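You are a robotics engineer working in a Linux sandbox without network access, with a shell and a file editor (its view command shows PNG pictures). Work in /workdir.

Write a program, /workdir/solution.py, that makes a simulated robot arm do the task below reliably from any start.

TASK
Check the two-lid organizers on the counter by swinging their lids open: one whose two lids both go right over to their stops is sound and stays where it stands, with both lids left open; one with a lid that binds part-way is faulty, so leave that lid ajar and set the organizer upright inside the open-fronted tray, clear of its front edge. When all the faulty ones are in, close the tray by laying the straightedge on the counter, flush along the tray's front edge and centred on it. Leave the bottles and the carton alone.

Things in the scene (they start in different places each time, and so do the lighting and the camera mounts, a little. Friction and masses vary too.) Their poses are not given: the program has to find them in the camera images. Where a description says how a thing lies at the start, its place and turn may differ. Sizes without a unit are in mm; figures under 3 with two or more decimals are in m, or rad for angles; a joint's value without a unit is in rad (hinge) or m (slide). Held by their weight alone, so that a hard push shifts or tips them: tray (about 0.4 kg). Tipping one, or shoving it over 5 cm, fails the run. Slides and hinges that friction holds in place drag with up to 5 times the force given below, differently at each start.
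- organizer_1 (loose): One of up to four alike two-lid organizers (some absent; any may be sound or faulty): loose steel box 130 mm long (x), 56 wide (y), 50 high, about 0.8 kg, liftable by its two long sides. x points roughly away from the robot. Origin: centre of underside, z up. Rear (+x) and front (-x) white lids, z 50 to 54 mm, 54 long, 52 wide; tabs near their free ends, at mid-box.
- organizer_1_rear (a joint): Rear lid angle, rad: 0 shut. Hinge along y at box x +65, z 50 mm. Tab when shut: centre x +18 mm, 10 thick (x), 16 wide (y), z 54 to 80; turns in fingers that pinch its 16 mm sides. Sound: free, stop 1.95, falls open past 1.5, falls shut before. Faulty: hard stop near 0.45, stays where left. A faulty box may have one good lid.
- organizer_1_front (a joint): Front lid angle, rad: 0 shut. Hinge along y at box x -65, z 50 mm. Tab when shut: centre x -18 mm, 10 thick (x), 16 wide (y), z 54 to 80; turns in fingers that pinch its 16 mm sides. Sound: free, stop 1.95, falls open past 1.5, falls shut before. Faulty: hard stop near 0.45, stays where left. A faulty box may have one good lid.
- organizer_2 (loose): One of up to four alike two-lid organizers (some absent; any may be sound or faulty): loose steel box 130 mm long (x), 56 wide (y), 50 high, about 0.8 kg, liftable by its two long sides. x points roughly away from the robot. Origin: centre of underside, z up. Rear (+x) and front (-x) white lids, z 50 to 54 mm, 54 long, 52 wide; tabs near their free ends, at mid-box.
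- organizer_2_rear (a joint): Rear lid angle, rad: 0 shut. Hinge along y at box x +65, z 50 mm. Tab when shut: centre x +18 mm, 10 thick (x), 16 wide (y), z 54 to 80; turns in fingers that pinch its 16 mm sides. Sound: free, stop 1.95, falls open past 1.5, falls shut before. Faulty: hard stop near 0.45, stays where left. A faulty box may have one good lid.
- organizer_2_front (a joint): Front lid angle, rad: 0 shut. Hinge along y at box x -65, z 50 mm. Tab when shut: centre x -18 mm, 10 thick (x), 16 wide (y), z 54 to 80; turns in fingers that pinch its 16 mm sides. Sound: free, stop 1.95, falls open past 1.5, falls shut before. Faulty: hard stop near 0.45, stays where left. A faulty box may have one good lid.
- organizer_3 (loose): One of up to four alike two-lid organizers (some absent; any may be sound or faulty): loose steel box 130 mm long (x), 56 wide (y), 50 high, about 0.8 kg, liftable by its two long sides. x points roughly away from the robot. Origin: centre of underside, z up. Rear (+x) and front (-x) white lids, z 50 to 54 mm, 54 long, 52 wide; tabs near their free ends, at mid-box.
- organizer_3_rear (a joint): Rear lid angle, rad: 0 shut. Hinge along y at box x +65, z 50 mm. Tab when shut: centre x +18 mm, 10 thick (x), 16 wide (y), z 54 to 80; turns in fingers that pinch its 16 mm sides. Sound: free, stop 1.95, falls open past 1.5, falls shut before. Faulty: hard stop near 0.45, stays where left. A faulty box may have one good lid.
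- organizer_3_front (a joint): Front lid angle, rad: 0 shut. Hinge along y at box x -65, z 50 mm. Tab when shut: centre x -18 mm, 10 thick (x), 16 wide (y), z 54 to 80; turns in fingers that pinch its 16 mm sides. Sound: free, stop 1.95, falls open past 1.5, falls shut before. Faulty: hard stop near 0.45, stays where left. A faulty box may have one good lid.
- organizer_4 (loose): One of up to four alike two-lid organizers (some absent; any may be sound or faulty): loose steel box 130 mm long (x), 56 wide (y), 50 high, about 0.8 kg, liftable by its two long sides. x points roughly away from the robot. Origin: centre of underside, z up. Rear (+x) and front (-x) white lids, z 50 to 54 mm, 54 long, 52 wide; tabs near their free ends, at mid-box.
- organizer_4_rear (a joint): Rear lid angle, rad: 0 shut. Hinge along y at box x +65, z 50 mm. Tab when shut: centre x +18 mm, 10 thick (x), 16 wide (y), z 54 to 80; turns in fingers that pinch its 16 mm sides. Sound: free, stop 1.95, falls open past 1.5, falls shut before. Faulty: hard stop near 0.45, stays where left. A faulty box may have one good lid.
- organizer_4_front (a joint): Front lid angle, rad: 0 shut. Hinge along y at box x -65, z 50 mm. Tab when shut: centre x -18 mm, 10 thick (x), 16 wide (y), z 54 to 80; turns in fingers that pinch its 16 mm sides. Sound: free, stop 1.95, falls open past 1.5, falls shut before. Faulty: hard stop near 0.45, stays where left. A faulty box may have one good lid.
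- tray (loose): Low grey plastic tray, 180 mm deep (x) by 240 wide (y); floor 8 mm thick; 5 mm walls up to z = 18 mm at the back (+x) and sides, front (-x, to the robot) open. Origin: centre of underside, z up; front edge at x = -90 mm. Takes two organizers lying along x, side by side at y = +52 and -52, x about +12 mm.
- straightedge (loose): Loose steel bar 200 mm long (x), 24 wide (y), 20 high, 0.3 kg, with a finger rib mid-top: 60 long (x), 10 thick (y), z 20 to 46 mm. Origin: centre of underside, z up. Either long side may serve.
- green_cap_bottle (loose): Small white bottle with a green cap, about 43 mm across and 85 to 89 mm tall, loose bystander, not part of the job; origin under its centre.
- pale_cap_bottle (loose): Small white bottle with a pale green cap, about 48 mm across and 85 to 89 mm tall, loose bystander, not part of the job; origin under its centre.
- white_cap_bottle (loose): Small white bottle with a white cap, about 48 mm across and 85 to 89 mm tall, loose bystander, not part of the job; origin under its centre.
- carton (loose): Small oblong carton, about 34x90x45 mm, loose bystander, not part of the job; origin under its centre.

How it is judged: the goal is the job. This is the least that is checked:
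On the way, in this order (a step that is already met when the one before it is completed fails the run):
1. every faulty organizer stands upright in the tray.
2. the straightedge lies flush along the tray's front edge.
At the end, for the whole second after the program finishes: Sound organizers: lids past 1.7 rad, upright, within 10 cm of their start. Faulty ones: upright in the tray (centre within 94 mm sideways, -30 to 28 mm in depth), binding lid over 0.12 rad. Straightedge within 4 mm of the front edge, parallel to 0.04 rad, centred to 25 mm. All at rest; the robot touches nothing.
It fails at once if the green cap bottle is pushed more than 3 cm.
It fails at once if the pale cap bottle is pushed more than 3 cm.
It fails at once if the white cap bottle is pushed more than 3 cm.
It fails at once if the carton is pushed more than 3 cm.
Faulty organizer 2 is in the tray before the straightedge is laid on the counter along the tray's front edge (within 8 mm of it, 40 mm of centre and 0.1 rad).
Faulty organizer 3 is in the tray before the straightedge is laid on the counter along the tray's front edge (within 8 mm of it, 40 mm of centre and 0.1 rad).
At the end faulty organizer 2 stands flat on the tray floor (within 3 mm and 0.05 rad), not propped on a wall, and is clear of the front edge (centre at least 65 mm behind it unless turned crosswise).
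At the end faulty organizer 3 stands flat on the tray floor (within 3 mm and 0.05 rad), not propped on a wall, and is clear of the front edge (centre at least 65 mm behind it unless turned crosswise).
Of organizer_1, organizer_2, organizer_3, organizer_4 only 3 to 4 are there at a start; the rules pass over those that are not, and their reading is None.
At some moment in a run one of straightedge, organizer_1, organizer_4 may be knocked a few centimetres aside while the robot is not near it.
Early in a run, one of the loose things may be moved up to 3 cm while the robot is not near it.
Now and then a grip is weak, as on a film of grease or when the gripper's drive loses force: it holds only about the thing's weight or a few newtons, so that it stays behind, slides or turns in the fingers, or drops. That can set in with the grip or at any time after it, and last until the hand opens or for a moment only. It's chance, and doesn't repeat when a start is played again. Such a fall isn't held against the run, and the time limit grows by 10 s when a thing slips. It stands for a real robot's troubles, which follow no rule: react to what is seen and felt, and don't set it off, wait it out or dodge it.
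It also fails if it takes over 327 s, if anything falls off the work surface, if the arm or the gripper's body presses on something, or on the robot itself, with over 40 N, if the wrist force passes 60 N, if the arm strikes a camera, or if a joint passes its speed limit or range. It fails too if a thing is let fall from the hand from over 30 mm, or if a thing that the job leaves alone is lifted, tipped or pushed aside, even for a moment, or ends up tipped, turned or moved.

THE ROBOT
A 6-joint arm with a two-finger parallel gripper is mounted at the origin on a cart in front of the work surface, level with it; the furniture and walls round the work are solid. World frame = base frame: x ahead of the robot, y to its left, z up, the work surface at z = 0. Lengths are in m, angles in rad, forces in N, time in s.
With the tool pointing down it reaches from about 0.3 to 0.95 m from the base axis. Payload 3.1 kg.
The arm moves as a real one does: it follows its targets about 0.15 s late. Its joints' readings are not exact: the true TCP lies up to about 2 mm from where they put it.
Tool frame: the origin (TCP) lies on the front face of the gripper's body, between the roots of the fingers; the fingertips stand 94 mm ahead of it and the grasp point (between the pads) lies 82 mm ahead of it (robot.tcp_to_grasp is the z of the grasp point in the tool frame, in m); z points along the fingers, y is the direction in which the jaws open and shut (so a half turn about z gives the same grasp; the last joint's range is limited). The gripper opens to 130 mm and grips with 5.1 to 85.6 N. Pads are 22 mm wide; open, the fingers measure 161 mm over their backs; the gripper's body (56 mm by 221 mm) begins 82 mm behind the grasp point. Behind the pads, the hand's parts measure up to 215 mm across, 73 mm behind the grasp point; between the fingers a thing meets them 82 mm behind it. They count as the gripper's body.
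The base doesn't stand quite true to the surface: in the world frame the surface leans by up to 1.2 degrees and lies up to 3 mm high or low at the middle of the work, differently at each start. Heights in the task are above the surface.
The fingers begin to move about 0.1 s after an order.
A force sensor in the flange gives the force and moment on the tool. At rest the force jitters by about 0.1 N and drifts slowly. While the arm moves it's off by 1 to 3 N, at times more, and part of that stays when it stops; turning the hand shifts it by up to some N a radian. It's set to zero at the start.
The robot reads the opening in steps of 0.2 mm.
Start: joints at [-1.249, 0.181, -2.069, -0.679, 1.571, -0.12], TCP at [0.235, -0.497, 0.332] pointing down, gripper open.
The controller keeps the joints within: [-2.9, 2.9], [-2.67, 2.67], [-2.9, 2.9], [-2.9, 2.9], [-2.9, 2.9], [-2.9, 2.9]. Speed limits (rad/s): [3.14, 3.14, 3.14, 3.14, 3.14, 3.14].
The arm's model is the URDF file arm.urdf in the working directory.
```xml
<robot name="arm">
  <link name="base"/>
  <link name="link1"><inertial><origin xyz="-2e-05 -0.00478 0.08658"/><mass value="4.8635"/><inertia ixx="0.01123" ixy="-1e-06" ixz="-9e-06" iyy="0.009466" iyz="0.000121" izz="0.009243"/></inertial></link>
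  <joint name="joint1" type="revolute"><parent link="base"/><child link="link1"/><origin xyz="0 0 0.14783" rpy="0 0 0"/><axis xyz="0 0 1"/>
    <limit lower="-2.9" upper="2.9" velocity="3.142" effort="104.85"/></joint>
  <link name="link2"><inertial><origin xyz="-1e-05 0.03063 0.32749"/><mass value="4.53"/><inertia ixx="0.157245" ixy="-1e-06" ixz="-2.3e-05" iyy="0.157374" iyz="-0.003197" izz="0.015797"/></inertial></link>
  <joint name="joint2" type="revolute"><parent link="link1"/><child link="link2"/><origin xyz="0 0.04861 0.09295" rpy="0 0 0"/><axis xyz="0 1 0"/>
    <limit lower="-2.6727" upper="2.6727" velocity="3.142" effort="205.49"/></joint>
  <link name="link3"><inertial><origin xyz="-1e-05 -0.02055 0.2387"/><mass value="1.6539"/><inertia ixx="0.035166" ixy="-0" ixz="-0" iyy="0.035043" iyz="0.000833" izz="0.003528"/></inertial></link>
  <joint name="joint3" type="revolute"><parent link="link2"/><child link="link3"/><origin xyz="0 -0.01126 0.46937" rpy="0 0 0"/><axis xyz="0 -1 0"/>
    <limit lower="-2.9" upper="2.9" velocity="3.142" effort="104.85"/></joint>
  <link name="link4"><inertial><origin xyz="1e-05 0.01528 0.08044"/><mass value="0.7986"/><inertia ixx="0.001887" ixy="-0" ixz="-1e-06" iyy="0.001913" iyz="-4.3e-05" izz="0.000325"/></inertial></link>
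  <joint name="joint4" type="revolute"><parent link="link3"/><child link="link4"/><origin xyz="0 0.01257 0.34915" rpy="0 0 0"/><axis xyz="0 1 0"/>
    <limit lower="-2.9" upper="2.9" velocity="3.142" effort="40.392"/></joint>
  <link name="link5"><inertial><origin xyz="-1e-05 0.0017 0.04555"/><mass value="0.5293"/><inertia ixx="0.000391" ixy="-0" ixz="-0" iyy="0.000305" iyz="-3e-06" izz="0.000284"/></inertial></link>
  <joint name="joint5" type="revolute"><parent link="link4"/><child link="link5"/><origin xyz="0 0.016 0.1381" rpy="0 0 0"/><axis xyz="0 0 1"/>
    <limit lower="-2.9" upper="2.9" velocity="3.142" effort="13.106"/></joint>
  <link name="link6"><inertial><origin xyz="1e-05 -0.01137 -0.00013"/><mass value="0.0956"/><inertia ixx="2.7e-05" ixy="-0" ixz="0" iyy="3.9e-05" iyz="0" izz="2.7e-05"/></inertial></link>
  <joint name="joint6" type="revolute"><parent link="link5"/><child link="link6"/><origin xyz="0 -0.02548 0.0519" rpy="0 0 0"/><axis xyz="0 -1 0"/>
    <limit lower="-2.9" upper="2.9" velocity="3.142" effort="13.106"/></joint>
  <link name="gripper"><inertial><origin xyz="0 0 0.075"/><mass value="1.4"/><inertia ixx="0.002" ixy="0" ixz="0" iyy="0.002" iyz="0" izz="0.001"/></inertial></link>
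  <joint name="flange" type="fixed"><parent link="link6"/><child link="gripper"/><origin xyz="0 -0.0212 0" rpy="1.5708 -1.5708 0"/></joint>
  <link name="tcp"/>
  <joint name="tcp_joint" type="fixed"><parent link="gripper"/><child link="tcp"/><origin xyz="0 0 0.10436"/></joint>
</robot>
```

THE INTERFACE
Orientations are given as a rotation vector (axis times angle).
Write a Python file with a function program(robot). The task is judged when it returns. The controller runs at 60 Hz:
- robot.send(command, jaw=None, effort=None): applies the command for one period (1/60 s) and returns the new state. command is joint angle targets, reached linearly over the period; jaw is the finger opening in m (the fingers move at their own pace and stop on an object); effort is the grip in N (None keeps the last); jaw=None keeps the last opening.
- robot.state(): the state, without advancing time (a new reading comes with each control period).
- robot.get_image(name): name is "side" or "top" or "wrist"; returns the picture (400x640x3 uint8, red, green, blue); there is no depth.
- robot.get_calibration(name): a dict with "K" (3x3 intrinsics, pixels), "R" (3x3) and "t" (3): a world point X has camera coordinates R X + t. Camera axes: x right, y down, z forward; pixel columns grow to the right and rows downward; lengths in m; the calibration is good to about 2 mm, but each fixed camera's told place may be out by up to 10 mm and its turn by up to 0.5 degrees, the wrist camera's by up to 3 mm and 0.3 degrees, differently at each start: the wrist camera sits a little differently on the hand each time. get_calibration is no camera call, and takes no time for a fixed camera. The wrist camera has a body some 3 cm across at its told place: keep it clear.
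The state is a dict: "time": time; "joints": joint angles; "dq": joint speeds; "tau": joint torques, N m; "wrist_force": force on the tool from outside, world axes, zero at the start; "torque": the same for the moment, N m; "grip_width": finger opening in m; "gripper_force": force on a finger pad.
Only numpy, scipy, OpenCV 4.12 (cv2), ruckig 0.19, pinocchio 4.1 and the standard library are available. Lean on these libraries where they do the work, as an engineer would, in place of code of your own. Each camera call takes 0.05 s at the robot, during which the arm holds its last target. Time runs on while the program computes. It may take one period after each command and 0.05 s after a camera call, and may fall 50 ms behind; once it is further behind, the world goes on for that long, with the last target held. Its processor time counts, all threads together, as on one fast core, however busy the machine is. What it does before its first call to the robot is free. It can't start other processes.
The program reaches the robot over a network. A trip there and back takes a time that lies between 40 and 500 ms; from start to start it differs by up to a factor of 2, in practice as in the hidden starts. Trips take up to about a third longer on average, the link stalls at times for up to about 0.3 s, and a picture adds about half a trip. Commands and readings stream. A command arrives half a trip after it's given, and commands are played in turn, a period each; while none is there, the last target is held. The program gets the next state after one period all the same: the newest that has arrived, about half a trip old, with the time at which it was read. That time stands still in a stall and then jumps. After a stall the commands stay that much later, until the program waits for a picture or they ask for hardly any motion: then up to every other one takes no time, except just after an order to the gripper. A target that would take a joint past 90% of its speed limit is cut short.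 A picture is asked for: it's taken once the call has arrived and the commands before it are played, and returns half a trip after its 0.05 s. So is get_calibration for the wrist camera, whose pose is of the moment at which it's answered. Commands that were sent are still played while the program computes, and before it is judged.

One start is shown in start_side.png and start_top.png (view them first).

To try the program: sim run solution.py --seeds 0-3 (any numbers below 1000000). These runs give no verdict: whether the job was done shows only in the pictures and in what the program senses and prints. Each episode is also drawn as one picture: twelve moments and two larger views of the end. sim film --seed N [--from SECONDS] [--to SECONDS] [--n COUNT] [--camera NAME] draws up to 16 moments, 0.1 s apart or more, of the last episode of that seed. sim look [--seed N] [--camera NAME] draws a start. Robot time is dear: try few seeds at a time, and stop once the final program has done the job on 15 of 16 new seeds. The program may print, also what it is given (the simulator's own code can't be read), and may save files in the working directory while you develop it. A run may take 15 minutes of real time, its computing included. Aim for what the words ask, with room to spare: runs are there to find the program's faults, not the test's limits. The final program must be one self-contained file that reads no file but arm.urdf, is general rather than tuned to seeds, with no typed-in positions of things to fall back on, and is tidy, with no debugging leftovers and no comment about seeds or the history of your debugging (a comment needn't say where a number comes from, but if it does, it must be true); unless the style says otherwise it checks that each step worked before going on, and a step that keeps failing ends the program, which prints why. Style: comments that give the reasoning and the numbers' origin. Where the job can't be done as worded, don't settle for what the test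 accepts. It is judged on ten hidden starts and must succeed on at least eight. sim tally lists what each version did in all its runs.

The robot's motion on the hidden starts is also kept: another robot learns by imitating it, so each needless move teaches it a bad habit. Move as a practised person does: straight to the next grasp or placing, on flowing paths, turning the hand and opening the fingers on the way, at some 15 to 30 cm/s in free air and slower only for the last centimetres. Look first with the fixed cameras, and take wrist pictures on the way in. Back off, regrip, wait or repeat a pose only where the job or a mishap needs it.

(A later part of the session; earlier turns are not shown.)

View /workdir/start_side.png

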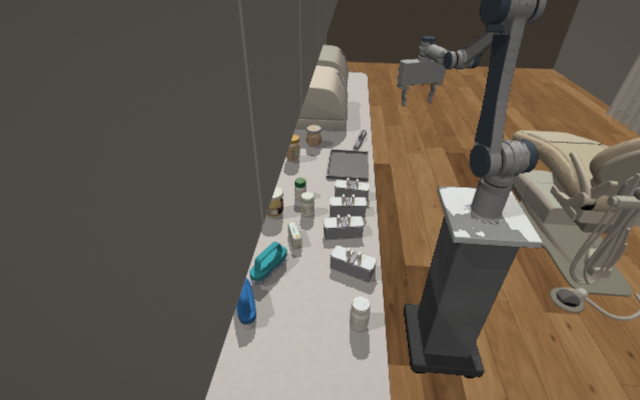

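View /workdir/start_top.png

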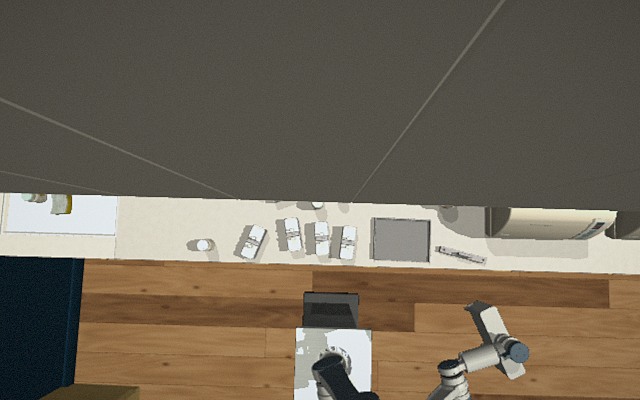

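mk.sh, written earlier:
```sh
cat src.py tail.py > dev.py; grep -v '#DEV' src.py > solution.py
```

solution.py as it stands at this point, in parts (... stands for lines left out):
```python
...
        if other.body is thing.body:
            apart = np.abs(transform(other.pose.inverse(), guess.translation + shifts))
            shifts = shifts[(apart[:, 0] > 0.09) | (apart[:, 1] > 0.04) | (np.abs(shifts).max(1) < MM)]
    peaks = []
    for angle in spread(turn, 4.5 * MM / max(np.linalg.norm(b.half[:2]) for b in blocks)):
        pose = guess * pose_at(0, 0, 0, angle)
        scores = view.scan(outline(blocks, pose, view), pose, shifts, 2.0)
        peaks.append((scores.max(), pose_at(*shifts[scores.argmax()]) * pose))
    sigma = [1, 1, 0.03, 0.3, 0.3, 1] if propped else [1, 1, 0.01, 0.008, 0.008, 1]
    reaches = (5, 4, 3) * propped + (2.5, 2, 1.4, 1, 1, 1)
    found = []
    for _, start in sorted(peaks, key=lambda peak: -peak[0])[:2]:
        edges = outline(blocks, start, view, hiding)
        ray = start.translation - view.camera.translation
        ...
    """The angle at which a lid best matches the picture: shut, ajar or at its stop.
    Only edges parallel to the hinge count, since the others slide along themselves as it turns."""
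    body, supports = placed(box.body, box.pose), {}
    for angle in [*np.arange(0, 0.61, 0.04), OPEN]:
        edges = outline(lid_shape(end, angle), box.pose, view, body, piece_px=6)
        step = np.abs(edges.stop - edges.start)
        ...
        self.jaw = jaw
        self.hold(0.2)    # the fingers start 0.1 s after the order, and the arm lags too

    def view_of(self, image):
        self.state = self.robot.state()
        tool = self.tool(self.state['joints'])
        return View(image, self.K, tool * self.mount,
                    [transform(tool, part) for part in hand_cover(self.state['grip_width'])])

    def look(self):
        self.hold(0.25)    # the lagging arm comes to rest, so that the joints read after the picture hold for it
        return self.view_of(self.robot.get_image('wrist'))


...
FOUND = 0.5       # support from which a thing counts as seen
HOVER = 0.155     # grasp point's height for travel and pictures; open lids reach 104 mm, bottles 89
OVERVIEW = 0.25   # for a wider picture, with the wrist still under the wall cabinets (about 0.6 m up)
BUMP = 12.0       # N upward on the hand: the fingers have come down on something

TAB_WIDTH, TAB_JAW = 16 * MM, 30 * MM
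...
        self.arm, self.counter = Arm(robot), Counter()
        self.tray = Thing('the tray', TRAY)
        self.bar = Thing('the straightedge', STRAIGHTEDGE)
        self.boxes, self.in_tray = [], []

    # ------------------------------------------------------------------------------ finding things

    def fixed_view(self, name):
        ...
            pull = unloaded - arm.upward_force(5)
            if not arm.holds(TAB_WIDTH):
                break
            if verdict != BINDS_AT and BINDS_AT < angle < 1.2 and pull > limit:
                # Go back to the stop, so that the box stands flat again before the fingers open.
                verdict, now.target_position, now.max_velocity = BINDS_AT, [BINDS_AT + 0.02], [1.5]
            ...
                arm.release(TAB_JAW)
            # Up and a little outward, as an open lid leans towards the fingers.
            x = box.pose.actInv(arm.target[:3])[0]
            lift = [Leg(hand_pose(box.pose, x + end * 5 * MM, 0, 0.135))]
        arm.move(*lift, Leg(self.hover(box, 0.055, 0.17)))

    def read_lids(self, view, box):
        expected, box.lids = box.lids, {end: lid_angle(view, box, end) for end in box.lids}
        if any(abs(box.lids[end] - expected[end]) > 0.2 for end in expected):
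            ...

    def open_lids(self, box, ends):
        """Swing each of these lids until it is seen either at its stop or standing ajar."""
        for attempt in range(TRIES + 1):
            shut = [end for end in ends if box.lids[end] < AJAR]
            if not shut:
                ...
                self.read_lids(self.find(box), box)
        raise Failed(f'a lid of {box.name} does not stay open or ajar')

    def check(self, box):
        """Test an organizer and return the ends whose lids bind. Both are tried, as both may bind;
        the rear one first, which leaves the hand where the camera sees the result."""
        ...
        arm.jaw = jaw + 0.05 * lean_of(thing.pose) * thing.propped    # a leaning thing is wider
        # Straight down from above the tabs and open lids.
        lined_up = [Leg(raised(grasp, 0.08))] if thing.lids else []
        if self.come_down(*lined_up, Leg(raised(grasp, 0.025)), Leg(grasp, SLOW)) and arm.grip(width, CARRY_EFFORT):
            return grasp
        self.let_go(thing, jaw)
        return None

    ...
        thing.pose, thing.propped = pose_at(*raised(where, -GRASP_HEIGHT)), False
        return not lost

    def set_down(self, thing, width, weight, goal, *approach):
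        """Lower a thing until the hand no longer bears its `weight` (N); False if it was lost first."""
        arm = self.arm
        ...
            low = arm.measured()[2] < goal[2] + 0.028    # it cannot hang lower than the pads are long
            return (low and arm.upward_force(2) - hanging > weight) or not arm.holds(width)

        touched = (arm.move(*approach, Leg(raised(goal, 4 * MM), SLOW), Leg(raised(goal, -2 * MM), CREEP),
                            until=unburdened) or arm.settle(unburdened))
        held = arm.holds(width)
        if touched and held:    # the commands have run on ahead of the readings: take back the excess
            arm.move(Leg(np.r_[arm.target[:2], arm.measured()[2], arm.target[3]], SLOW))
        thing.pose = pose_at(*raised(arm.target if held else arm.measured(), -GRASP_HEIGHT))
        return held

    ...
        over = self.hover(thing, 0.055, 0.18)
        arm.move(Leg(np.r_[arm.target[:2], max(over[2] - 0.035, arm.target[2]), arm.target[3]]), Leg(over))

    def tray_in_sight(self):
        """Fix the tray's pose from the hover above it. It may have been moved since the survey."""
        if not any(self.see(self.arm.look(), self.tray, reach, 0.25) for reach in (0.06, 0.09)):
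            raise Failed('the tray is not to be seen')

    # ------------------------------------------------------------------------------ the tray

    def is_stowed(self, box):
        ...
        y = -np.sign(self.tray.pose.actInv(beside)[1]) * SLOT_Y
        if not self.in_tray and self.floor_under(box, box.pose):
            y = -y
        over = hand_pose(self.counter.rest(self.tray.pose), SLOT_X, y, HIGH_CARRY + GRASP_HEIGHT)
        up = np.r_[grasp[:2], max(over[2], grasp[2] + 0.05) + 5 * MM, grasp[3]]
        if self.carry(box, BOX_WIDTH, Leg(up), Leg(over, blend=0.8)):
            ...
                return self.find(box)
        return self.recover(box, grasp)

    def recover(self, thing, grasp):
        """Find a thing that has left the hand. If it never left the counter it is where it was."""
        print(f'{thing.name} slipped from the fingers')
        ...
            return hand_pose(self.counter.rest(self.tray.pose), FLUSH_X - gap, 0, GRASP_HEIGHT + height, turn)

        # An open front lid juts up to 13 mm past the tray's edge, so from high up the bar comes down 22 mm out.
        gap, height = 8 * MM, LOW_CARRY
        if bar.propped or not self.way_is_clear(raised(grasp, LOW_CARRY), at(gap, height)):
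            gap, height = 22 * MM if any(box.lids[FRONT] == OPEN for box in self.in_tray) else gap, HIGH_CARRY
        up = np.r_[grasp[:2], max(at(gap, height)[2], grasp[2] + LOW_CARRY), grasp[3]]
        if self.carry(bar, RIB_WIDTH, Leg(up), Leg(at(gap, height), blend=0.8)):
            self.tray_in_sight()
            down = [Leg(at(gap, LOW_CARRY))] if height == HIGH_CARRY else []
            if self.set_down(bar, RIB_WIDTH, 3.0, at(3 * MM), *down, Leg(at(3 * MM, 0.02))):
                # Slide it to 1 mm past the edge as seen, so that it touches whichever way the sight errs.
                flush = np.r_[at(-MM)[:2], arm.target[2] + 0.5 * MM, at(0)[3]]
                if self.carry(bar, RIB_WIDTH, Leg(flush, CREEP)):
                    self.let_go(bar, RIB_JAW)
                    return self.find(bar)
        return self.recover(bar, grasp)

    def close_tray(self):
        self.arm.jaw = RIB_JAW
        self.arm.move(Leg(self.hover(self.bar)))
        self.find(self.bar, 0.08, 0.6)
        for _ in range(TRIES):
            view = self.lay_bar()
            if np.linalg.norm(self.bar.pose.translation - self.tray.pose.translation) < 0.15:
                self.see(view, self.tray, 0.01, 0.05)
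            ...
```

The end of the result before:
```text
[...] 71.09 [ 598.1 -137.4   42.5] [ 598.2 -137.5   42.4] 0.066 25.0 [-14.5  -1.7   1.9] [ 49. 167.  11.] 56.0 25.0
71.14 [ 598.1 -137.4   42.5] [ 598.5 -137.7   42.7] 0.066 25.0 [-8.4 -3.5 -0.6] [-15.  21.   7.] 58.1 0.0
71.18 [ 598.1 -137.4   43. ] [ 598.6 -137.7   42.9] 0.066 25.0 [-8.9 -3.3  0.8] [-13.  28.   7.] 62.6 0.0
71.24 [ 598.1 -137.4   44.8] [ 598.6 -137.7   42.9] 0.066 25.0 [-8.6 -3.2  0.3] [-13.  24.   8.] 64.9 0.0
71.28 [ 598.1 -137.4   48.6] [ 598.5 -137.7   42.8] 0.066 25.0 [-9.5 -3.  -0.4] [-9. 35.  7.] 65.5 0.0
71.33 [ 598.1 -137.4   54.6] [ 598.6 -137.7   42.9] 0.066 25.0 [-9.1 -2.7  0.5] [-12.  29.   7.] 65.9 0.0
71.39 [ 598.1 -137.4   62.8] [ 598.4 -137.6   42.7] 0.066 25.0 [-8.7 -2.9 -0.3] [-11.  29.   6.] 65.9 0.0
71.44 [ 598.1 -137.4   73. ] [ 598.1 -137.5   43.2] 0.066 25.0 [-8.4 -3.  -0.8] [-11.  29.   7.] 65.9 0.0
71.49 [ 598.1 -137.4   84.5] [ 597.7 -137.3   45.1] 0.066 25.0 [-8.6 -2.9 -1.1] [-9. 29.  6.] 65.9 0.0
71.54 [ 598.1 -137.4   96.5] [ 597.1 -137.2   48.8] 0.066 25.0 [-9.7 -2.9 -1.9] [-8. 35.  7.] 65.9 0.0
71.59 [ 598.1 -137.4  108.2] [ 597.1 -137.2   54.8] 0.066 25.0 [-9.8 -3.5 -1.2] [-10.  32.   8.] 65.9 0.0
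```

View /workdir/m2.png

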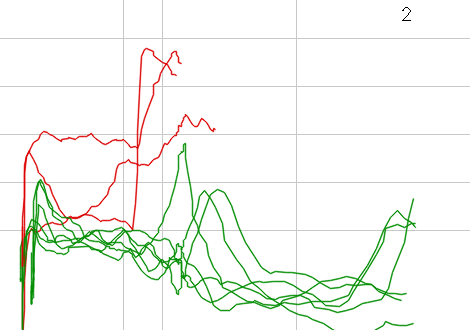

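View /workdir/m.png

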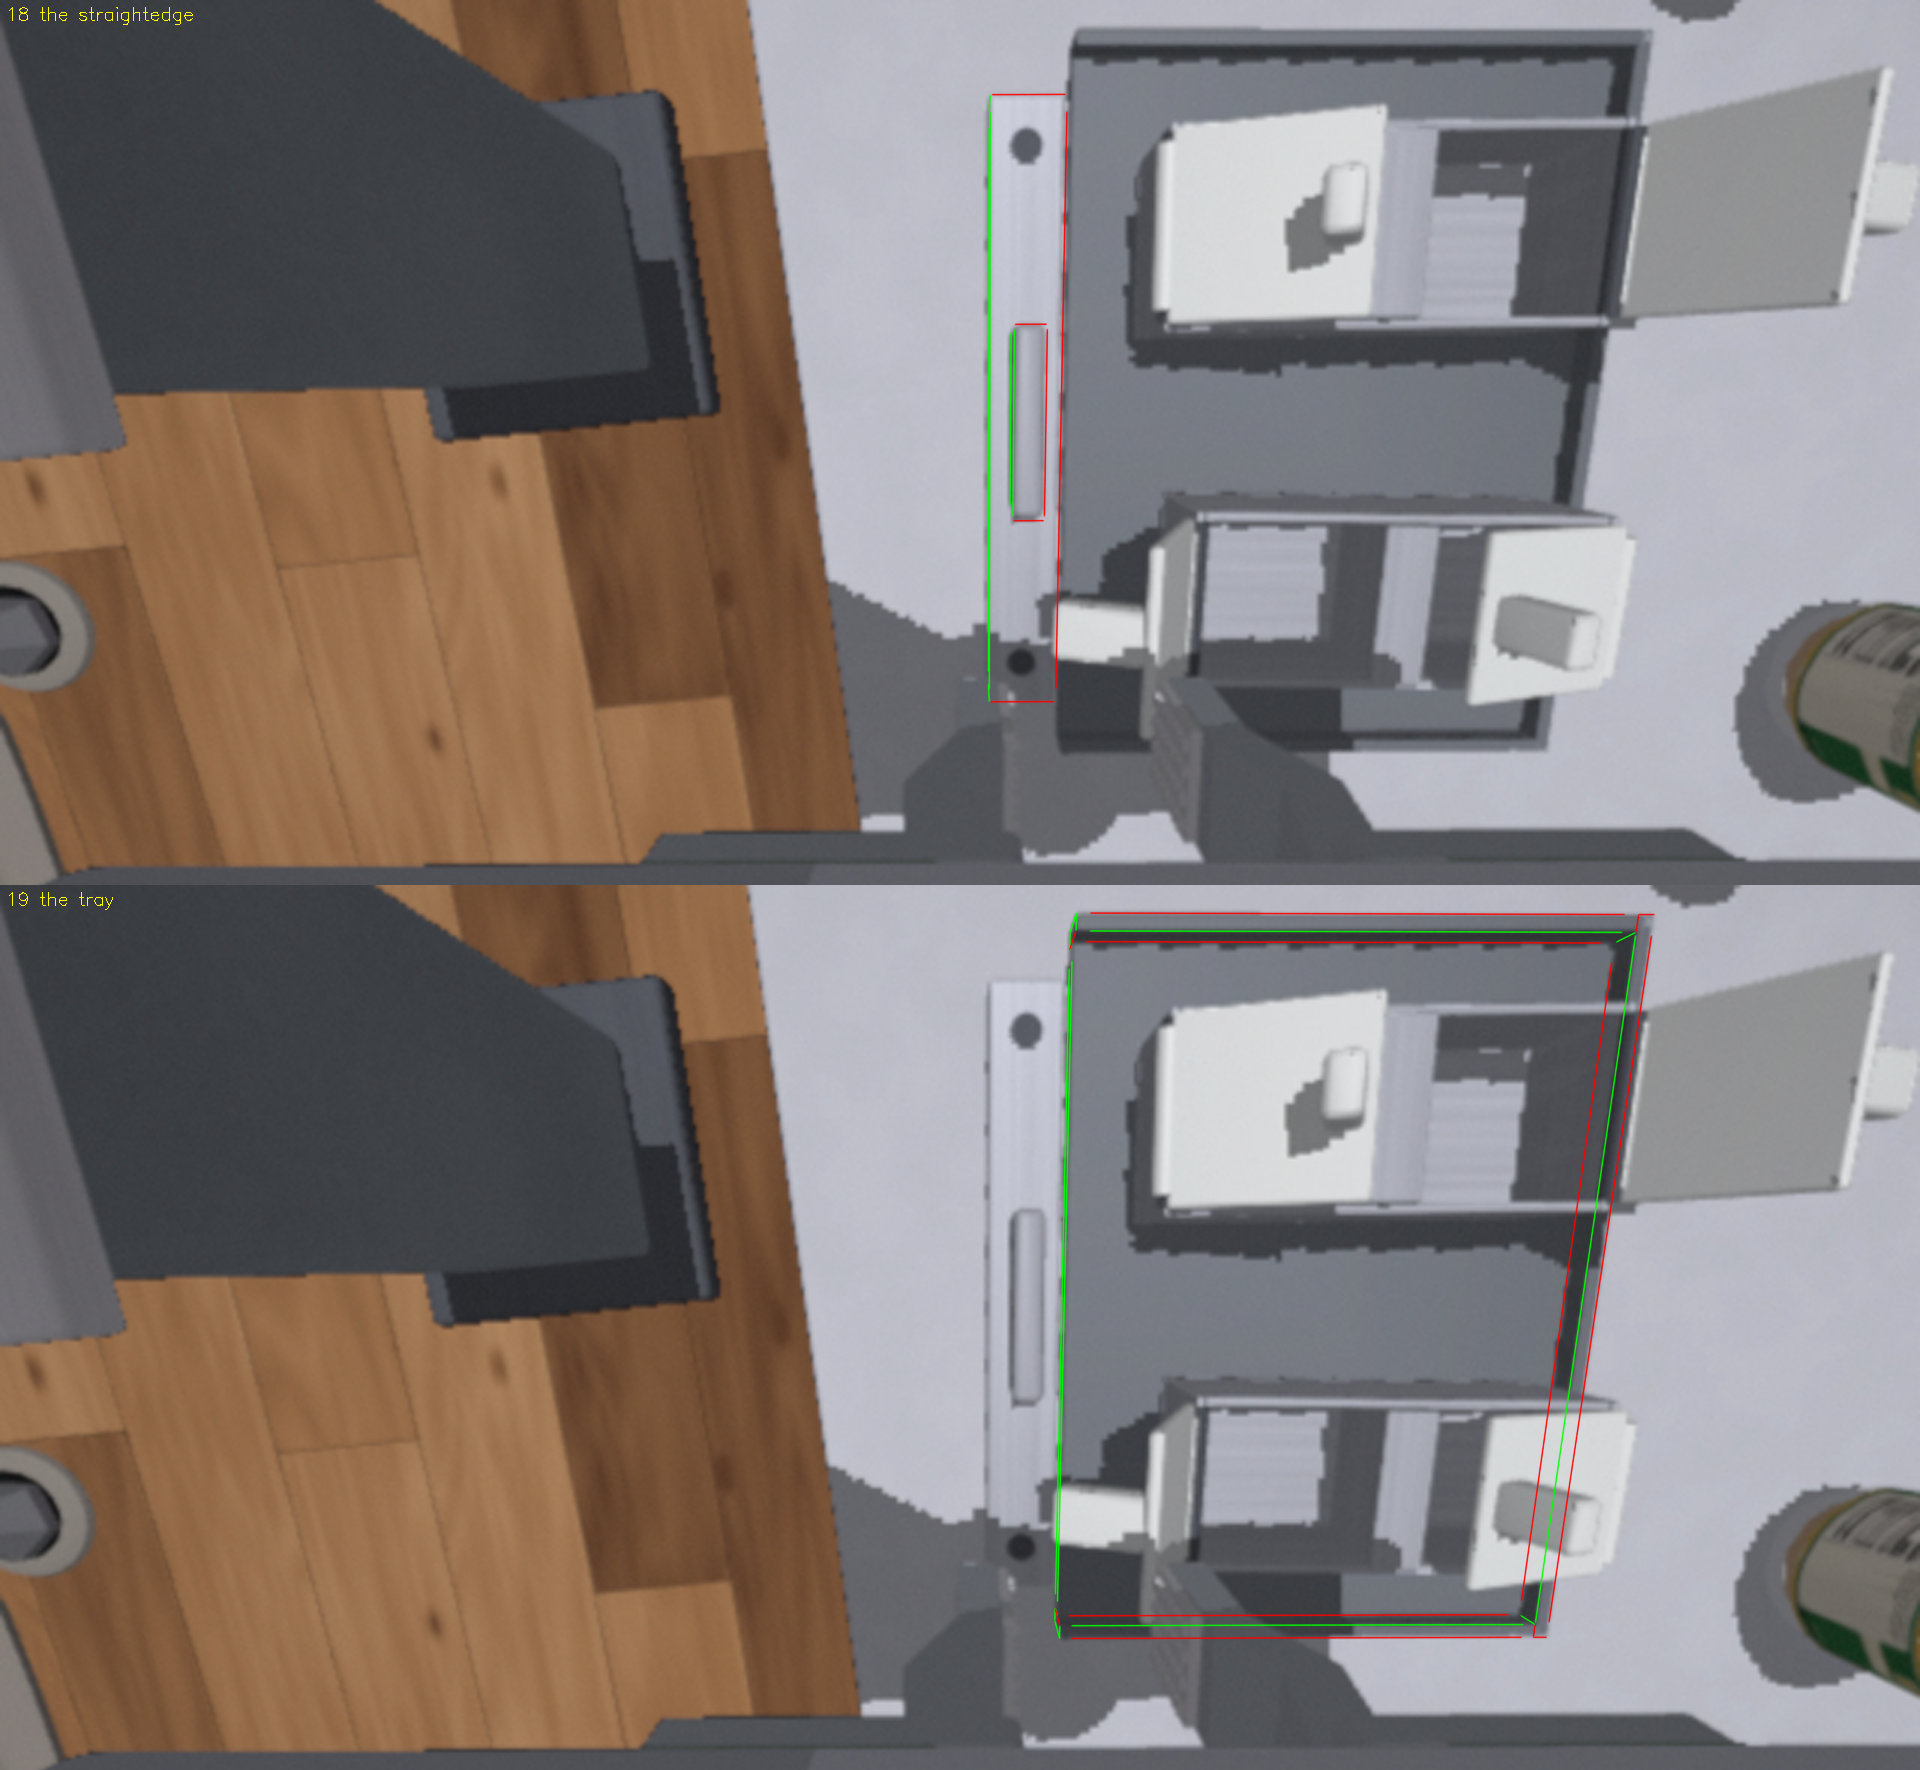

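```bash
cd /workdir; cat > ed.py <<'E'
s=open('src.py').read()
def rep(a,b,n=1):
    global s
    assert s.count(a)>=1,a
    s=s.replace(a,b)
def between(a,b,new):
    global s
    i=s.index(a);j=s.index(b,i); s=s[:i]+new+s[j:]
def save(): open('src.py','w').write(s)
E
python3 - <<'E'
from ed import *
between("    peaks = []\n","    sigma = [1, 1, 0.03",'''    turns = spread(turn, 4.5 * MM / max(np.linalg.norm(b.half[:2]) for b in blocks))
    poses = [guess * pose_at(0, 0, 0, angle) for angle in turns]
    scores = np.array([view.scan(outline(blocks, pose, view), pose, shifts, 2.0) for pose in poses])
    starts = []
    for _ in range(3):    # the best few distinct peaks
        k, n = np.unravel_index(scores.argmax(), scores.shape)
        starts.append(pose_at(*shifts[n]) * poses[k])
        scores[max(k - 1, 0):k + 2, np.abs(shifts - shifts[n]).max(1) < 4 * MM] = 0
''')
rep("for _, start in sorted(peaks, key=lambda peak: -peak[0])[:2]:","for start in starts:")
rep("if verdict != BINDS_AT and BINDS_AT < angle < 1.2 and pull > limit:","if verdict != BINDS_AT and BINDS_AT < angle < 1.2 and pull > limit + (verdict == OPEN):")
rep("""0, 0.135))]
""","""0, 0.135))]
            if box.lids[end] != OPEN:
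                break    # a bound lid drags its box about 1 cm, so look again before the next pinch
""")
between("        for attempt in range(TRIES + 1):","    def check(",'''        tries = dict.fromkeys(ends, 0)
        while shut := [end for end in ends if box.lids[end] < AJAR]:
            if tries[shut[0]] == TRIES:
                raise Failed(f'a lid of {box.name} does not stay open or ajar')
            # A lid that seemed to bind but fell shut was only stiff to turn: pull harder next time.
            self.swing_lids(box, shut, BIND_FORCE + 0.4 * tries[shut[0]])
            tries[shut[0]] += 1
            self.read_lids(self.find(box, 0.03), box)

''')
rep("[*np.arange(0, 0.61, 0.04), OPEN]","[SHUT, *np.arange(0.08, 0.61, 0.04), OPEN]")
rep("raised(goal, -2 * MM), CREEP","raised(goal, -3 * MM), CREEP")
rep("def look(self):","def look(self, covered=()):")
rep("def view_of(self, image):","def view_of(self, image, covered=()):")
rep("[transform(tool, part) for part in hand_cover(self.state['grip_width'])])","[*covered, *(transform(tool, part) for part in hand_cover(self.state['grip_width']))])")
rep("self.view_of(self.robot.get_image('wrist'))","self.view_of(self.robot.get_image('wrist'), covered)")
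between("    def tray_in_sight","    # ------------------------------------------------------------------------------ the tray",'''    def look_at_tray(self, held=None):
        """Fix the tray's pose from above its middle; it may have been moved since the survey."""
        covered = [b.corners() for b in placed(held.shape(), held.pose)] if held else []
        if not self.see(self.arm.look(covered), self.tray, 0.07, 0.25):
            raise Failed('the tray is not to be seen')
        self.tray_seen = True

    def over_tray(self):
        return hand_pose(self.counter.rest(self.tray.pose), -0.015, 0, HIGH_CARRY + GRASP_HEIGHT)

''')
between("        over = hand_pose(self.counter.rest(self.tray.pose), SLOT_X","    def recover",'''        way = [Leg(np.r_[grasp[:2], max(self.over_tray()[2], grasp[2] + 0.05) + 5 * MM, grasp[3]])]
        if not self.tray_seen:
            if not self.carry(box, BOX_WIDTH, *way, Leg(self.over_tray(), blend=0.8)):
                return self.recover(box, grasp)
            self.look_at_tray(box)
            way = []
        goal = hand_pose(self.tray.pose, SLOT_X, y, TRAY_FLOOR + GRASP_HEIGHT)
        way += [Leg(raised(goal, HIGH_CARRY - TRAY_FLOOR), blend=0.8), Leg(raised(goal, 0.02), blend=0.8)]
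        if not self.set_down(box, BOX_WIDTH, goal, *way):
            return self.recover(box, grasp)
        self.let_go(box, BOX_JAW)
        return self.find(box)

''')
between("    def set_down(","        touched = (",'''    def set_down(self, thing, width, goal, *way):
        """Take a thing along `way` and lower it until it presses on its place; False if it is lost first."""
        arm = self.arm
        TRACE.append([])  #DEV

        def unburdened():
            TRACE[-1].append((arm.state['time'], arm.target[2] - goal[2], arm.measured()[2] - goal[2], *arm.state['wrist_force'], arm.state['grip_width'], arm.state['gripper_force']))  #DEV
            off = arm.measured() - goal
            arrived = np.linalg.norm(off[:2]) < 0.008 and off[2] < 0.028    # it may hang low, by a pad's length
            return (arrived and arm.upward_force(2) > self.empty_hand + TOUCH) or not arm.holds(width)

''')
rep("arm.move(*approach, Leg(raised(goal, 4","arm.move(*way, Leg(raised(goal, 4")
rep("        thing.pose = pose_at(*raised(arm.target if held else arm.measured(), -GRASP_HEIGHT))","        thing.pose, thing.propped = pose_at(*raised(arm.target if held else arm.measured(), -GRASP_HEIGHT)), False")
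rep("""        if self.come_down(*lined_up, Leg(raised(grasp, 0.025)), Leg(grasp, SLOW)) and arm.grip(width, CARRY_EFFORT):
            return grasp
""","""        if self.come_down(*lined_up, Leg(raised(grasp, 0.025)), Leg(grasp, SLOW)):
            self.empty_hand = arm.upward_force(12)
            if arm.grip(width, CARRY_EFFORT):
                return grasp
""")
rep("BUMP = 12.0 ","TOUCH = 2.0       # N upward on the hand, over its reading when empty: the thing in it stands on something\nBUMP = 12.0 ")
rep("self.boxes, self.in_tray = [], []","self.boxes, self.in_tray = [], []\n        self.tray_seen = False    # from close by\n        self.empty_hand = 0.0     # upward force read just before the last grasp")
between("        up = np.r_[grasp[:2], max(at(gap","    def close_tray",'''        up = np.r_[grasp[:2], max(at(gap, height)[2], grasp[2] + LOW_CARRY), grasp[3]]
        way = [Leg(up), Leg(at(gap, height), blend=0.8), Leg(at(gap, LOW_CARRY)), Leg(at(4 * MM, 0.018))]
        # Having felt the counter, ease off it and slide to 2 mm past the edge as seen,
        # so that the bar ends up touching the tray whichever way the sight errs.
        if not (self.set_down(bar, RIB_WIDTH, at(4 * MM), *way)
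                and self.carry(bar, RIB_WIDTH, Leg(raised(arm.target, 1.5 * MM), SLOW),
                               Leg(np.r_[at(-2 * MM)[:2], arm.target[2] + MM, at(0)[3]], CREEP))):
            return self.recover(bar, grasp)
        arm.hold(0.15)
        self.let_go(bar, RIB_JAW)
        return self.find(bar)

''')
rep("""        self.arm.jaw = RIB_JAW
""","""        self.arm.jaw = RIB_JAW
        if not self.tray_seen:
            self.arm.move(Leg(self.over_tray()))
            self.look_at_tray()
""")
rep("gap, height = 8 * MM, LOW_CARRY","gap, height = 6 * MM, LOW_CARRY")
save()
E
sh mk.sh; sim run dev.py --seeds 1-4 > o.txt; grep -v '^ *lid [-1]' o.txt
```

```text
seed 1: ran (81.58 s, 4.66 s of it while the program computed)
  peaks (forces smoothed over 0.04 s; joint_speed as a share of its limit): {'wrist_N': 36.53, 'joint_speed': 0.53}
  printed:
    tray 0.8561445
    boxes [(0.86, [0.521, 0.367, 0.0, 0.48]), (0.74, [0.5, 0.229, 0.0, -0.12]), (0.73, [0.539, 0.055, 0.0, -0.12]), (0.67, [0.635, -0.065, 0.0, 0.12])]
    bar [(1.71, [0.512, -0.452, 0.0, 2.61]), (0.83, [0.662, -0.464, 0.0, 1.62]), (0.78, [0.614, -0.386, 0.0, 0.0])]
      see organizer from y = -0.06 t=5.6 sup 0.83 [637.1 -71.   -4.  136.5] moved [ 2.1 -6.  -4.  16.5]
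      lids {-1: 0.0, 1: 0.0}
      swing 1 1.95 pulls [0.4, 0.3, 0.1, 2.1, 1.8] max 4.2
      swing -1 0.45 pulls [4.9, 4.3, 4.0, 4.5, 0.0] max 7.0
      see organizer from y = -0.06 t=14.7 sup 0.66 [632.  -73.7  -2.4 161.2] moved [-4.9 -2.9  0.9 23.9]
      lids {-1: np.float64(0.36), 1: 1.95}
    the organizer from y = -0.06 is faulty
      see tray t=19.0 sup 0.86 [ 607.6 -262.    -0.8   89.8] moved [ 2.6 -5.   2.5 29.8]
      set down True [ 1.6 -0.2  1.3 -0.9]
      see organizer from y = -0.06 t=23.6 sup 0.79 [ 623.2 -316.3    5.7   92.9] moved [-0.8  0.1 -1.   3.8]
      lids {-1: np.float64(0.36), 1: 1.95}
      see tray t=23.6 sup 0.86 [ 606.9 -261.6   -0.8   89.2] moved [-0.7  0.2  1.1  0. ]
      in tray [ 11.4 -55.9   7.1   4. ]
      see organizer from y = +0.06 t=26.2 sup 0.86 [ 542.5   48.4   -1.7 -114.7] moved [ 3.5 -6.6  0.8  5.3]
      lids {-1: 0.0, 1: 0.0}
      swing 1 0.45 pulls [1.6, 1.2, 3.3, 7.7, 0.0] max 8.2
      see organizer from y = +0.06 t=31.2 sup 0.72 [ 552.4   46.1   -5.1 -122.7] moved [10.  -2.3 -3.  -7.9]
      lids {-1: 0.0, 1: np.float64(0.36)}
      swing -1 1.95 pulls [-1.3, -0.8, -1.1, -1.1, -2.1] max -1.0
      see organizer from y = +0.06 t=36.4 sup 0.76 [ 552.2   45.7   -2.  -111.6] moved [-0.3 -0.2  1.2 11.8]
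      lids {-1: 1.95, 1: np.float64(0.36)}
    the organizer from y = +0.06 is faulty
      set down True [ 0.3 -0.1 -1.9  0.3]
      see organizer from y = +0.06 t=44.2 sup 0.75 [ 612.8 -205.     4.5   89.8] moved [-0.6 -0.2 -1.6  0.8]
      lids {-1: 1.95, 1: np.float64(0.36)}
      see tray t=44.2 sup 0.83 [ 607.  -261.5   -0.8   91.1] moved [0.1 0.1 1.1 2.1]
      in tray [10.7 55.8  7.  -1.3]
      see organizer from y = +0.23 t=47.0 sup 0.81 [ 483.5  253.9   -0.4 -131.2] moved [-16.5  24.9   3.1 -11.2]
      lids {-1: 0.0, 1: 0.0}
      swing 1 1.95 pulls [0.6, 0.5, 0.4, 0.1, 0.3] max 2.1
      swing -1 1.95 pulls [0.5, 0.0, -0.2, -0.8, -2.0] max -0.0
      see organizer from y = +0.23 t=56.7 sup 0.76 [ 482.7  254.9    0.3 -131.3] moved [-0.6  0.8  2.4  0.8]
      lids {-1: 1.95, 1: 1.95}
    the organizer from y = +0.23 is sound
      see organizer from y = +0.37 t=58.2 sup 0.81 [525.  358.6  -2.5 524.5] moved [ 4.  -8.4 -0.7 44.4]
      lids {-1: 0.0, 1: 0.0}
      swing 1 1.95 pulls [0.8, 0.7, 0.1, 2.3, 1.1] max 3.7
      swing -1 1.95 pulls [0.3, 0.6, 1.0, 0.3, -1.5] max 1.2
      see organizer from y = +0.37 t=67.9 sup 0.73 [524.8 357.9   0.4 520.3] moved [-0.1 -0.7  2.5 -1.5]
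      lids {-1: 1.95, 1: 1.95}
    the organizer from y = +0.37 is sound
      see straightedge t=71.8 sup 0.75 [ 516.8 -456.9    0.2 2593.8] moved [-2.4 -3.1  1.4  8.8]
      carry 0.006 0.035
      set down True [ 0.2 -0.4  0.8 -0.8]
      see straightedge t=79.2 sup 0.78 [  504.9  -270.6     2.  -1480.5] moved [-3.  -0.1  2.6 -0.7]
      see tray t=79.2 sup 0.86 [ 606.4 -262.8   -0.7   89.4] moved [-0.6 -1.3  1.  -1.5]
      bar [-0.2  1.  -0.5]
    done
    d/r005.pkl
seed 2: ran (82.33 s, 5.05 s of it while the program computed)
  peaks (forces smoothed over 0.04 s; joint_speed as a share of its limit): {'wrist_N': 44.56, 'joint_speed': 0.29}
  printed:
    tray 1.0320531
    boxes [(0.81, [0.503, 0.469, 0.0, 0.0]), (0.74, [0.587, -0.02, 0.0, -0.24]), (0.68, [0.566, 0.367, 0.0, -0.12]), (0.62, [0.632, 0.139, 0.0, 0.36])]
    bar [(1.03, [0.488, -0.503, 0.0, 2.16]), (0.79, [0.665, -0.602, 0.0, 0.36]), (0.77, [0.44, 0.541, 0.0, 1.62])]
      see organizer from y = -0.02 t=5.5 sup 0.80 [ 575.1  -34.4   -5.3 -241. ] moved [-11.9 -14.4  -5.3  -1. ]
      lids {-1: 0.0, 1: np.float64(0.08)}
      swing 1 1.95 pulls [0.1, -1.5, -2.3, -2.6, -1.4] max 0.9
      swing -1 0.45 pulls [4.5, 4.3, 4.3, 6.3, 0.0] max 6.9
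      see organizer from y = -0.02 t=14.5 sup 0.61 [ 564.4  -33.5   -4.3 -240.5] moved [-10.8   1.   -0.1   0.7]
      lids {-1: np.float64(0.31999999999999995), 1: 1.95}
    the organizer from y = -0.02 is faulty
      see tray t=18.6 sup 0.91 [ 563.8 -218.7   -6.6  -78.8] moved [-11.2  -6.7  -1.9 -18.8]
      set down True [ 0.4 -0.2 -0.4  0.8]
      see organizer from y = -0.02 t=23.3 sup 0.83 [ 570.6 -276.1   -1.   -81.7] moved [ 0.5 -0.2 -2.4 -1.9]
      lids {-1: np.float64(0.31999999999999995), 1: 1.95}
      see tray t=23.3 sup 0.93 [ 562.2 -219.    -7.   -82.6] moved [-1.5 -0.2  0.1 -2.8]
      in tray [ 12.9 -56.    7.4   1.2]
      see organizer from y = +0.14 t=25.9 sup 0.76 [623.9 128.5  -2.9 382.5] moved [ -8.1 -10.5  -0.7  22.5]
      lids {-1: 0.0, 1: 0.0}
      swing 1 0.45 pulls [3.9, 3.6, 3.4, 5.2, 0.0] max 6.1
      see organizer from y = +0.14 t=30.9 sup 0.75 [633.  132.1  -6.1 382.7] moved [ 9.2  3.6 -3.4  6.9]
      lids {-1: 0.0, 1: np.float64(0.36)}
      swing -1 1.95 pulls [-1.3, -0.9, -0.9, -1.6, -2.4] max -0.5
      see organizer from y = +0.14 t=36.2 sup 0.78 [633.1 132.1  -1.5 381.6] moved [0.3 0.2 2.5 0.8]
      lids {-1: 1.95, 1: np.float64(0.36)}
    the organizer from y = +0.14 is faulty
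      set down True [ 0.4 -0.1 -0.6  0.7]
      see organizer from y = +0.14 t=44.2 sup 0.81 [ 577.5 -164.9    1.6  -80.7] moved [-0.4 -0.2 -0.   1.7]
      lids {-1: 1.95, 1: np.float64(0.36)}
      see tray t=44.2 sup 0.90 [ 562.4 -219.2   -6.2  -82.8] moved [ 0.1 -0.2  0.8 -0.4]
      in tray [10.6 55.4  7.7  2.8]
      see organizer from y = +0.37 t=47.3 sup 0.83 [ 552.8  353.7   -1.  -161.1] moved [-13.2 -13.3  -0.3 -41.1]
      lids {-1: 0.0, 1: 0.0}
      swing 1 1.95 pulls [0.8, -0.4, -0.1, -0.7, -0.1] max 1.5
      swing -1 1.95 pulls [0.2, 0.2, 0.3, 0.3, -1.4] max 0.6
      see organizer from y = +0.37 t=56.9 sup 0.70 [ 552.6  353.8    0.  -163.8] moved [-0.1  0.1  1.  -3.2]
      lids {-1: 1.95, 1: 1.95}
    the organizer from y = +0.37 is sound
      see organizer from y = +0.47 t=58.3 sup 0.86 [491.8 459.6   1.8 -33.6] moved [-11.2  -9.4   1.  -33.6]
      lids {-1: 0.0, 1: 0.0}
      swing 1 1.95 pulls [-0.9, -0.9, -1.0, -1.7, -0.5] max 2.2
      swing -1 1.95 pulls [-0.0, 0.8, 1.0, 0.5, -0.8] max 1.2
      see organizer from y = +0.47 t=67.9 sup 0.69 [491.  459.4   2.  -36.9] moved [-0.6 -0.2  0.8 -3.6]
      lids {-1: 1.95, 1: 1.95}
    the organizer from y = +0.47 is sound
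      see straightedge t=72.5 sup 0.82 [ 486.3 -519.8  -11.  2126.1] moved [-0.3 -0.6 -1.   2.6]
      carry 0.006 0.035
      set down True [ 0.1 -0.1  0.7 -0.4]
      see straightedge t=80.2 sup 0.82 [  460.5  -208.3    -3.6 -1653.5] moved [-2.4  3.1  2.9  0.6]
      see tray t=80.2 sup 0.91 [ 562.3 -219.1   -6.7  -83.5] moved [-0.2  0.2  0.1 -0.3]
      bar [-0.7  1.8  1.5]
    done
    d/r004.pkl
seed 3: ran (89.44 s, 5.22 s of it while the program computed)
  peaks (forces smoothed over 0.04 s; joint_speed as a share of its limit): {'wrist_N': 42.36, 'joint_speed': 0.25}
  printed:
    tray 1.0396141
    boxes [(0.88, [0.5, 0.409, 0.0, -0.36]), (0.87, [0.536, 0.298, 0.0, -0.36]), (0.84, [0.542, 0.127, 0.0, 0.24]), (0.66, [0.581, 0.037, 0.0, 0.24])]
    bar [(1.46, [0.479, -0.452, 0.0, 1.98]), (0.8, [0.674, -0.434, 0.0, 1.71]), (0.78, [0.686, -0.56, 0.0, 1.62])]
      see organizer from y = +0.04 t=5.8 sup 0.69 [578.3  41.7  -6.7 268.9] moved [-2.7  4.7 -6.7 28.9]
      lids {-1: 0.0, 1: 0.0}
      swing 1 1.95 pulls [0.3, -0.4, -0.6, -0.4, 0.3] max 3.1
      swing -1 1.95 pulls [0.8, 0.8, 1.7, 1.3, 0.1] max 1.8
      see organizer from y = +0.04 t=15.7 sup 0.79 [577.8  41.2  -5.1 270.3] moved [-0.5 -0.2  0.3  0.3]
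      lids {-1: 1.95, 1: 1.95}
    the organizer from y = +0.04 is sound
      see organizer from y = +0.13 t=17.1 sup 0.70 [539.9 131.   -6.9 237.5] moved [-2.1  4.  -1.3 -2.5]
      lids {-1: 0.0, 1: 0.0}
      swing 1 0.45 pulls [2.1, 1.8, 1.9, 7.2, 0.0] max 7.6
      see organizer from y = +0.13 t=22.0 sup 0.66 [548.8 133.   -7.6 240.8] moved [ 8.9  2.2 -1.3  3.5]
      lids {-1: 0.0, 1: np.float64(0.36)}
      swing -1 1.95 pulls [-0.1, 0.4, 0.6, 0.9, -0.1] max 1.8
      see organizer from y = +0.13 t=27.2 sup 0.77 [548.9 133.7  -6.2 235.4] moved [ 0.3  0.8  0.5 -6.2]
      lids {-1: 1.95, 1: np.float64(0.12)}
      see organizer from y = +0.13 t=27.2 sup 0.76 [549.1 133.4  -5.2 230.2] moved [ 0.1 -0.2  1.4 -6.4]
      swing 1 0.45 pulls [-0.5, 4.0, 7.2, 6.6, 0.0] max 7.3
      see organizer from y = +0.13 t=32.1 sup 0.65 [567.5 137.   -6.3 222.9] moved [18.4  3.8 -0.  -6.5]
      lids {-1: 1.95, 1: np.float64(0.36)}
    the organizer from y = +0.13 is faulty
      see tray t=37.0 sup 0.91 [ 584.2 -207.7   -6.1   18.5] moved [-2.8  7.3 -2.4 18.5]
      set down True [0.6 0.  2.5 1. ]
      see organizer from y = +0.13 t=41.3 sup 0.79 [ 596.9 -263.9   -0.2   23. ] moved [ 1.1 -0.2 -2.7  4.8]
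      lids {-1: 1.95, 1: np.float64(0.36)}
      see tray t=41.3 sup 0.94 [ 582.9 -209.3   -6.5   15.5] moved [-1.2 -1.5  0.3 -2.6]
      in tray [ 13.2 -54.5   7.2   7.3]
      see organizer from y = +0.30 t=44.6 sup 0.69 [ 536.1  301.8   -6.7 -326.2] moved [ 0.1  3.8 -0.8 33.8]
      lids {-1: 0.0, 1: np.float64(0.08)}
      swing 1 1.95 pulls [1.7, -1.3, -2.0, -1.7, -1.2] max 1.4
      swing -1 0.45 pulls [0.8, 1.6, 2.6, 6.8, 0.0] max 7.0
      see organizer from y = +0.30 t=53.5 sup 0.57 [ 525.1  302.6   -7.4 -342.7] moved [-10.8   0.9  -1.3 -16.8]
      lids {-1: np.float64(0.31999999999999995), 1: 1.95}
    the organizer from y = +0.30 is faulty
      set down True [ 0.3 -0.1 -1.  -0.9]
      see organizer from y = +0.30 t=61.8 sup 0.72 [ 590.5 -152.5    0.7   16.5] moved [-2.1  0.8 -0.8  0.8]
      lids {-1: np.float64(0.27999999999999997), 1: 1.95}
      see tray t=61.8 sup 0.92 [ 583.2 -208.7   -6.7   14.6] moved [ 0.2  0.7 -0.  -1.1]
      in tray [ 8.  56.2  7.8  2.9]
      see organizer from y = +0.41 t=65.2 sup 0.70 [ 502.4  411.4   -5.8 -293.8] moved [ 2.4  2.4  0.6 66.2]
      lids {-1: 0.0, 1: 0.0}
      swing 1 1.95 pulls [0.7, -0.4, -0.8, -1.0, -1.0] max 1.3
      swing -1 1.95 pulls [-0.3, -0.1, 0.5, 0.5, -0.1] max 1.2
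      see organizer from y = +0.41 t=74.9 sup 0.78 [ 501.2  411.9   -4.3 -298.4] moved [-1.2  0.7  2.  -4.3]
      lids {-1: 1.95, 1: 1.95}
    the organizer from y = +0.41 is sound
      see straightedge t=79.1 sup 0.79 [ 477.4 -448.1  -10.4 1951.9] moved [-0.5 -1.  -2.8 -2.4]
      carry 0.022 0.12
      set down True [ 0.9 -0.6  0.7  1.5]
      see straightedge t=87.5 sup 0.79 [  480.9  -209.5    -8.5 -1557.2] moved [-1.8  0.7 -0.2 -0.7]
      see tray t=87.5 sup 0.91 [ 583.4 -209.9   -6.4   14.6] moved [ 0.3 -1.3  0.8  0.3]
      bar [-0.7  1.9 -1.9]
    done
    d/r006.pkl
seed 4: ran (69.17 s, 4.19 s of it while the program computed)
  peaks (forces smoothed over 0.04 s; joint_speed as a share of its limit): {'wrist_N': 35.05, 'joint_speed': 0.56}
  printed:
    tray 1.1555347
    boxes [(0.8, [0.5, 0.265, 0.0, 0.6]), (0.72, [0.626, 0.202, 0.0, -0.24]), (0.68, [0.56, 0.034, 0.0, -0.36]), (0.49, [0.518, -0.383, 0.0, -0.12])]
    bar [(1.48, [0.545, -0.437, 0.0, 2.97]), (0.81, [0.647, -0.449, 0.0, 3.06]), (0.81, [0.65, -0.614, 0.0, 0.36])]
      see organizer from y = +0.03 t=5.5 sup 0.80 [ 562.2   25.9    2.  -365.3] moved [ 2.2 -8.1  2.  -5.3]
      lids {-1: 0.0, 1: 0.0}
      swing 1 1.95 pulls [0.8, 0.3, 0.2, 0.3, 1.3] max 4.0
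      swing -1 1.95 pulls [-0.5, -0.2, -0.8, -0.4, -1.7] max 0.1
      see organizer from y = +0.03 t=15.1 sup 0.76 [ 561.9   25.6    0.7 -362.4] moved [-0.3 -0.2 -1.   3.8]
      lids {-1: 1.95, 1: 1.95}
    the organizer from y = +0.03 is sound
      see organizer from y = +0.27 t=16.9 sup 0.78 [503.5 261.2   1.4 584.7] moved [  3.5  -3.8   0.1 -15.3]
      lids {-1: 0.0, 1: 0.0}
      swing 1 1.95 pulls [1.2, 1.0, 0.4, 0.7, 1.5] max 3.7
      swing -1 0.45 pulls [3.0, 3.4, 2.6, 5.6, 0.0] max 7.1
      see organizer from y = +0.27 t=25.9 sup 0.73 [500.9 259.    1.8 594. ] moved [-2.5 -2.1  0.4 10.2]
      lids {-1: np.float64(0.36), 1: 1.95}
    the organizer from y = +0.27 is faulty
      see tray t=31.3 sup 0.95 [ 547.1 -247.1    4.1  -82.4] moved [ -0.9  -5.1   3.2 -22.4]
      set down True [ 0.6 -0.6 -0.6 -5.2]
      see organizer from y = +0.27 t=35.8 sup 0.84 [ 553.2 -303.6    9.6  -86.3] moved [-0.7 -0.1 -1.7 -3.6]
      lids {-1: np.float64(0.36), 1: 1.95}
      see tray t=35.8 sup 0.95 [ 545.1 -246.4    3.6  -83.1] moved [-2.   0.5  1.2 -0.5]
      in tray [ 12.6 -56.    6.8  -2.7]
      see organizer from y = +0.20 t=38.9 sup 0.81 [ 621.7  214.4    0.7 -258.1] moved [ -4.3  12.4  -0.3 -18.1]
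      lids {-1: 0.0, 1: 0.0}
      swing 1 0.45 pulls [2.2, 1.1, 2.8, 6.5, 0.0] max 7.0
      see organizer from y = +0.20 t=43.9 sup 0.79 [ 622.6  211.7   -3.5 -265.1] moved [ 1.  -2.6 -4.4 -6.4]
      lids {-1: 0.0, 1: np.float64(0.43999999999999995)}
      swing -1 1.95 pulls [-1.2, -0.7, -1.2, -1.0, -2.0] max -0.5
      see organizer from y = +0.20 t=49.0 sup 0.78 [ 621.7  213.     0.8 -260.3] moved [-0.2  1.   1.3  5.4]
      lids {-1: 1.95, 1: np.float64(0.43999999999999995)}
    the organizer from y = +0.20 is faulty
      set down True [ 0.5 -0.3  3.5 -2.6]
      see organizer from y = +0.20 t=56.9 sup 0.78 [ 560.2 -191.6    8.9  -83.6] moved [-1.1 -0.2 -1.5 -0.5]
      lids {-1: 1.95, 1: np.float64(0.43999999999999995)}
      see tray t=56.9 sup 0.92 [ 546.4 -246.7    3.9  -82.4] moved [ 1.3 -0.2  1.4  0.7]
      in tray [ 9.1 56.3  7.  -0.9]
      see straightedge t=59.0 sup 0.88 [ 548.  -446.2    4.2 3014.2] moved [-2.8 -3.5  0.6  6.2]
      carry 0.022 0.12
      set down True [1.1 0.1 0.7 0.9]
      see straightedge t=67.1 sup 0.79 [  444.6  -239.6     5.1 -1653.8] moved [-2.7 -1.3  1.1 -0.2]
      see tray t=67.1 sup 0.93 [ 546.  -248.2    3.8  -82. ] moved [-0.5 -1.5  0.8  0.8]
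      bar [ 0.   0.3 -1.4]
    done
    d/r003.pkl
seed 1 drawn, picture: /workdir/pics/film_16_1.png
seed 2 drawn, picture: /workdir/pics/film_16_2.png
seed 3 drawn, picture: /workdir/pics/film_16_3.png
seed 4 drawn, picture: /workdir/pics/film_16_4.png
4 run
```

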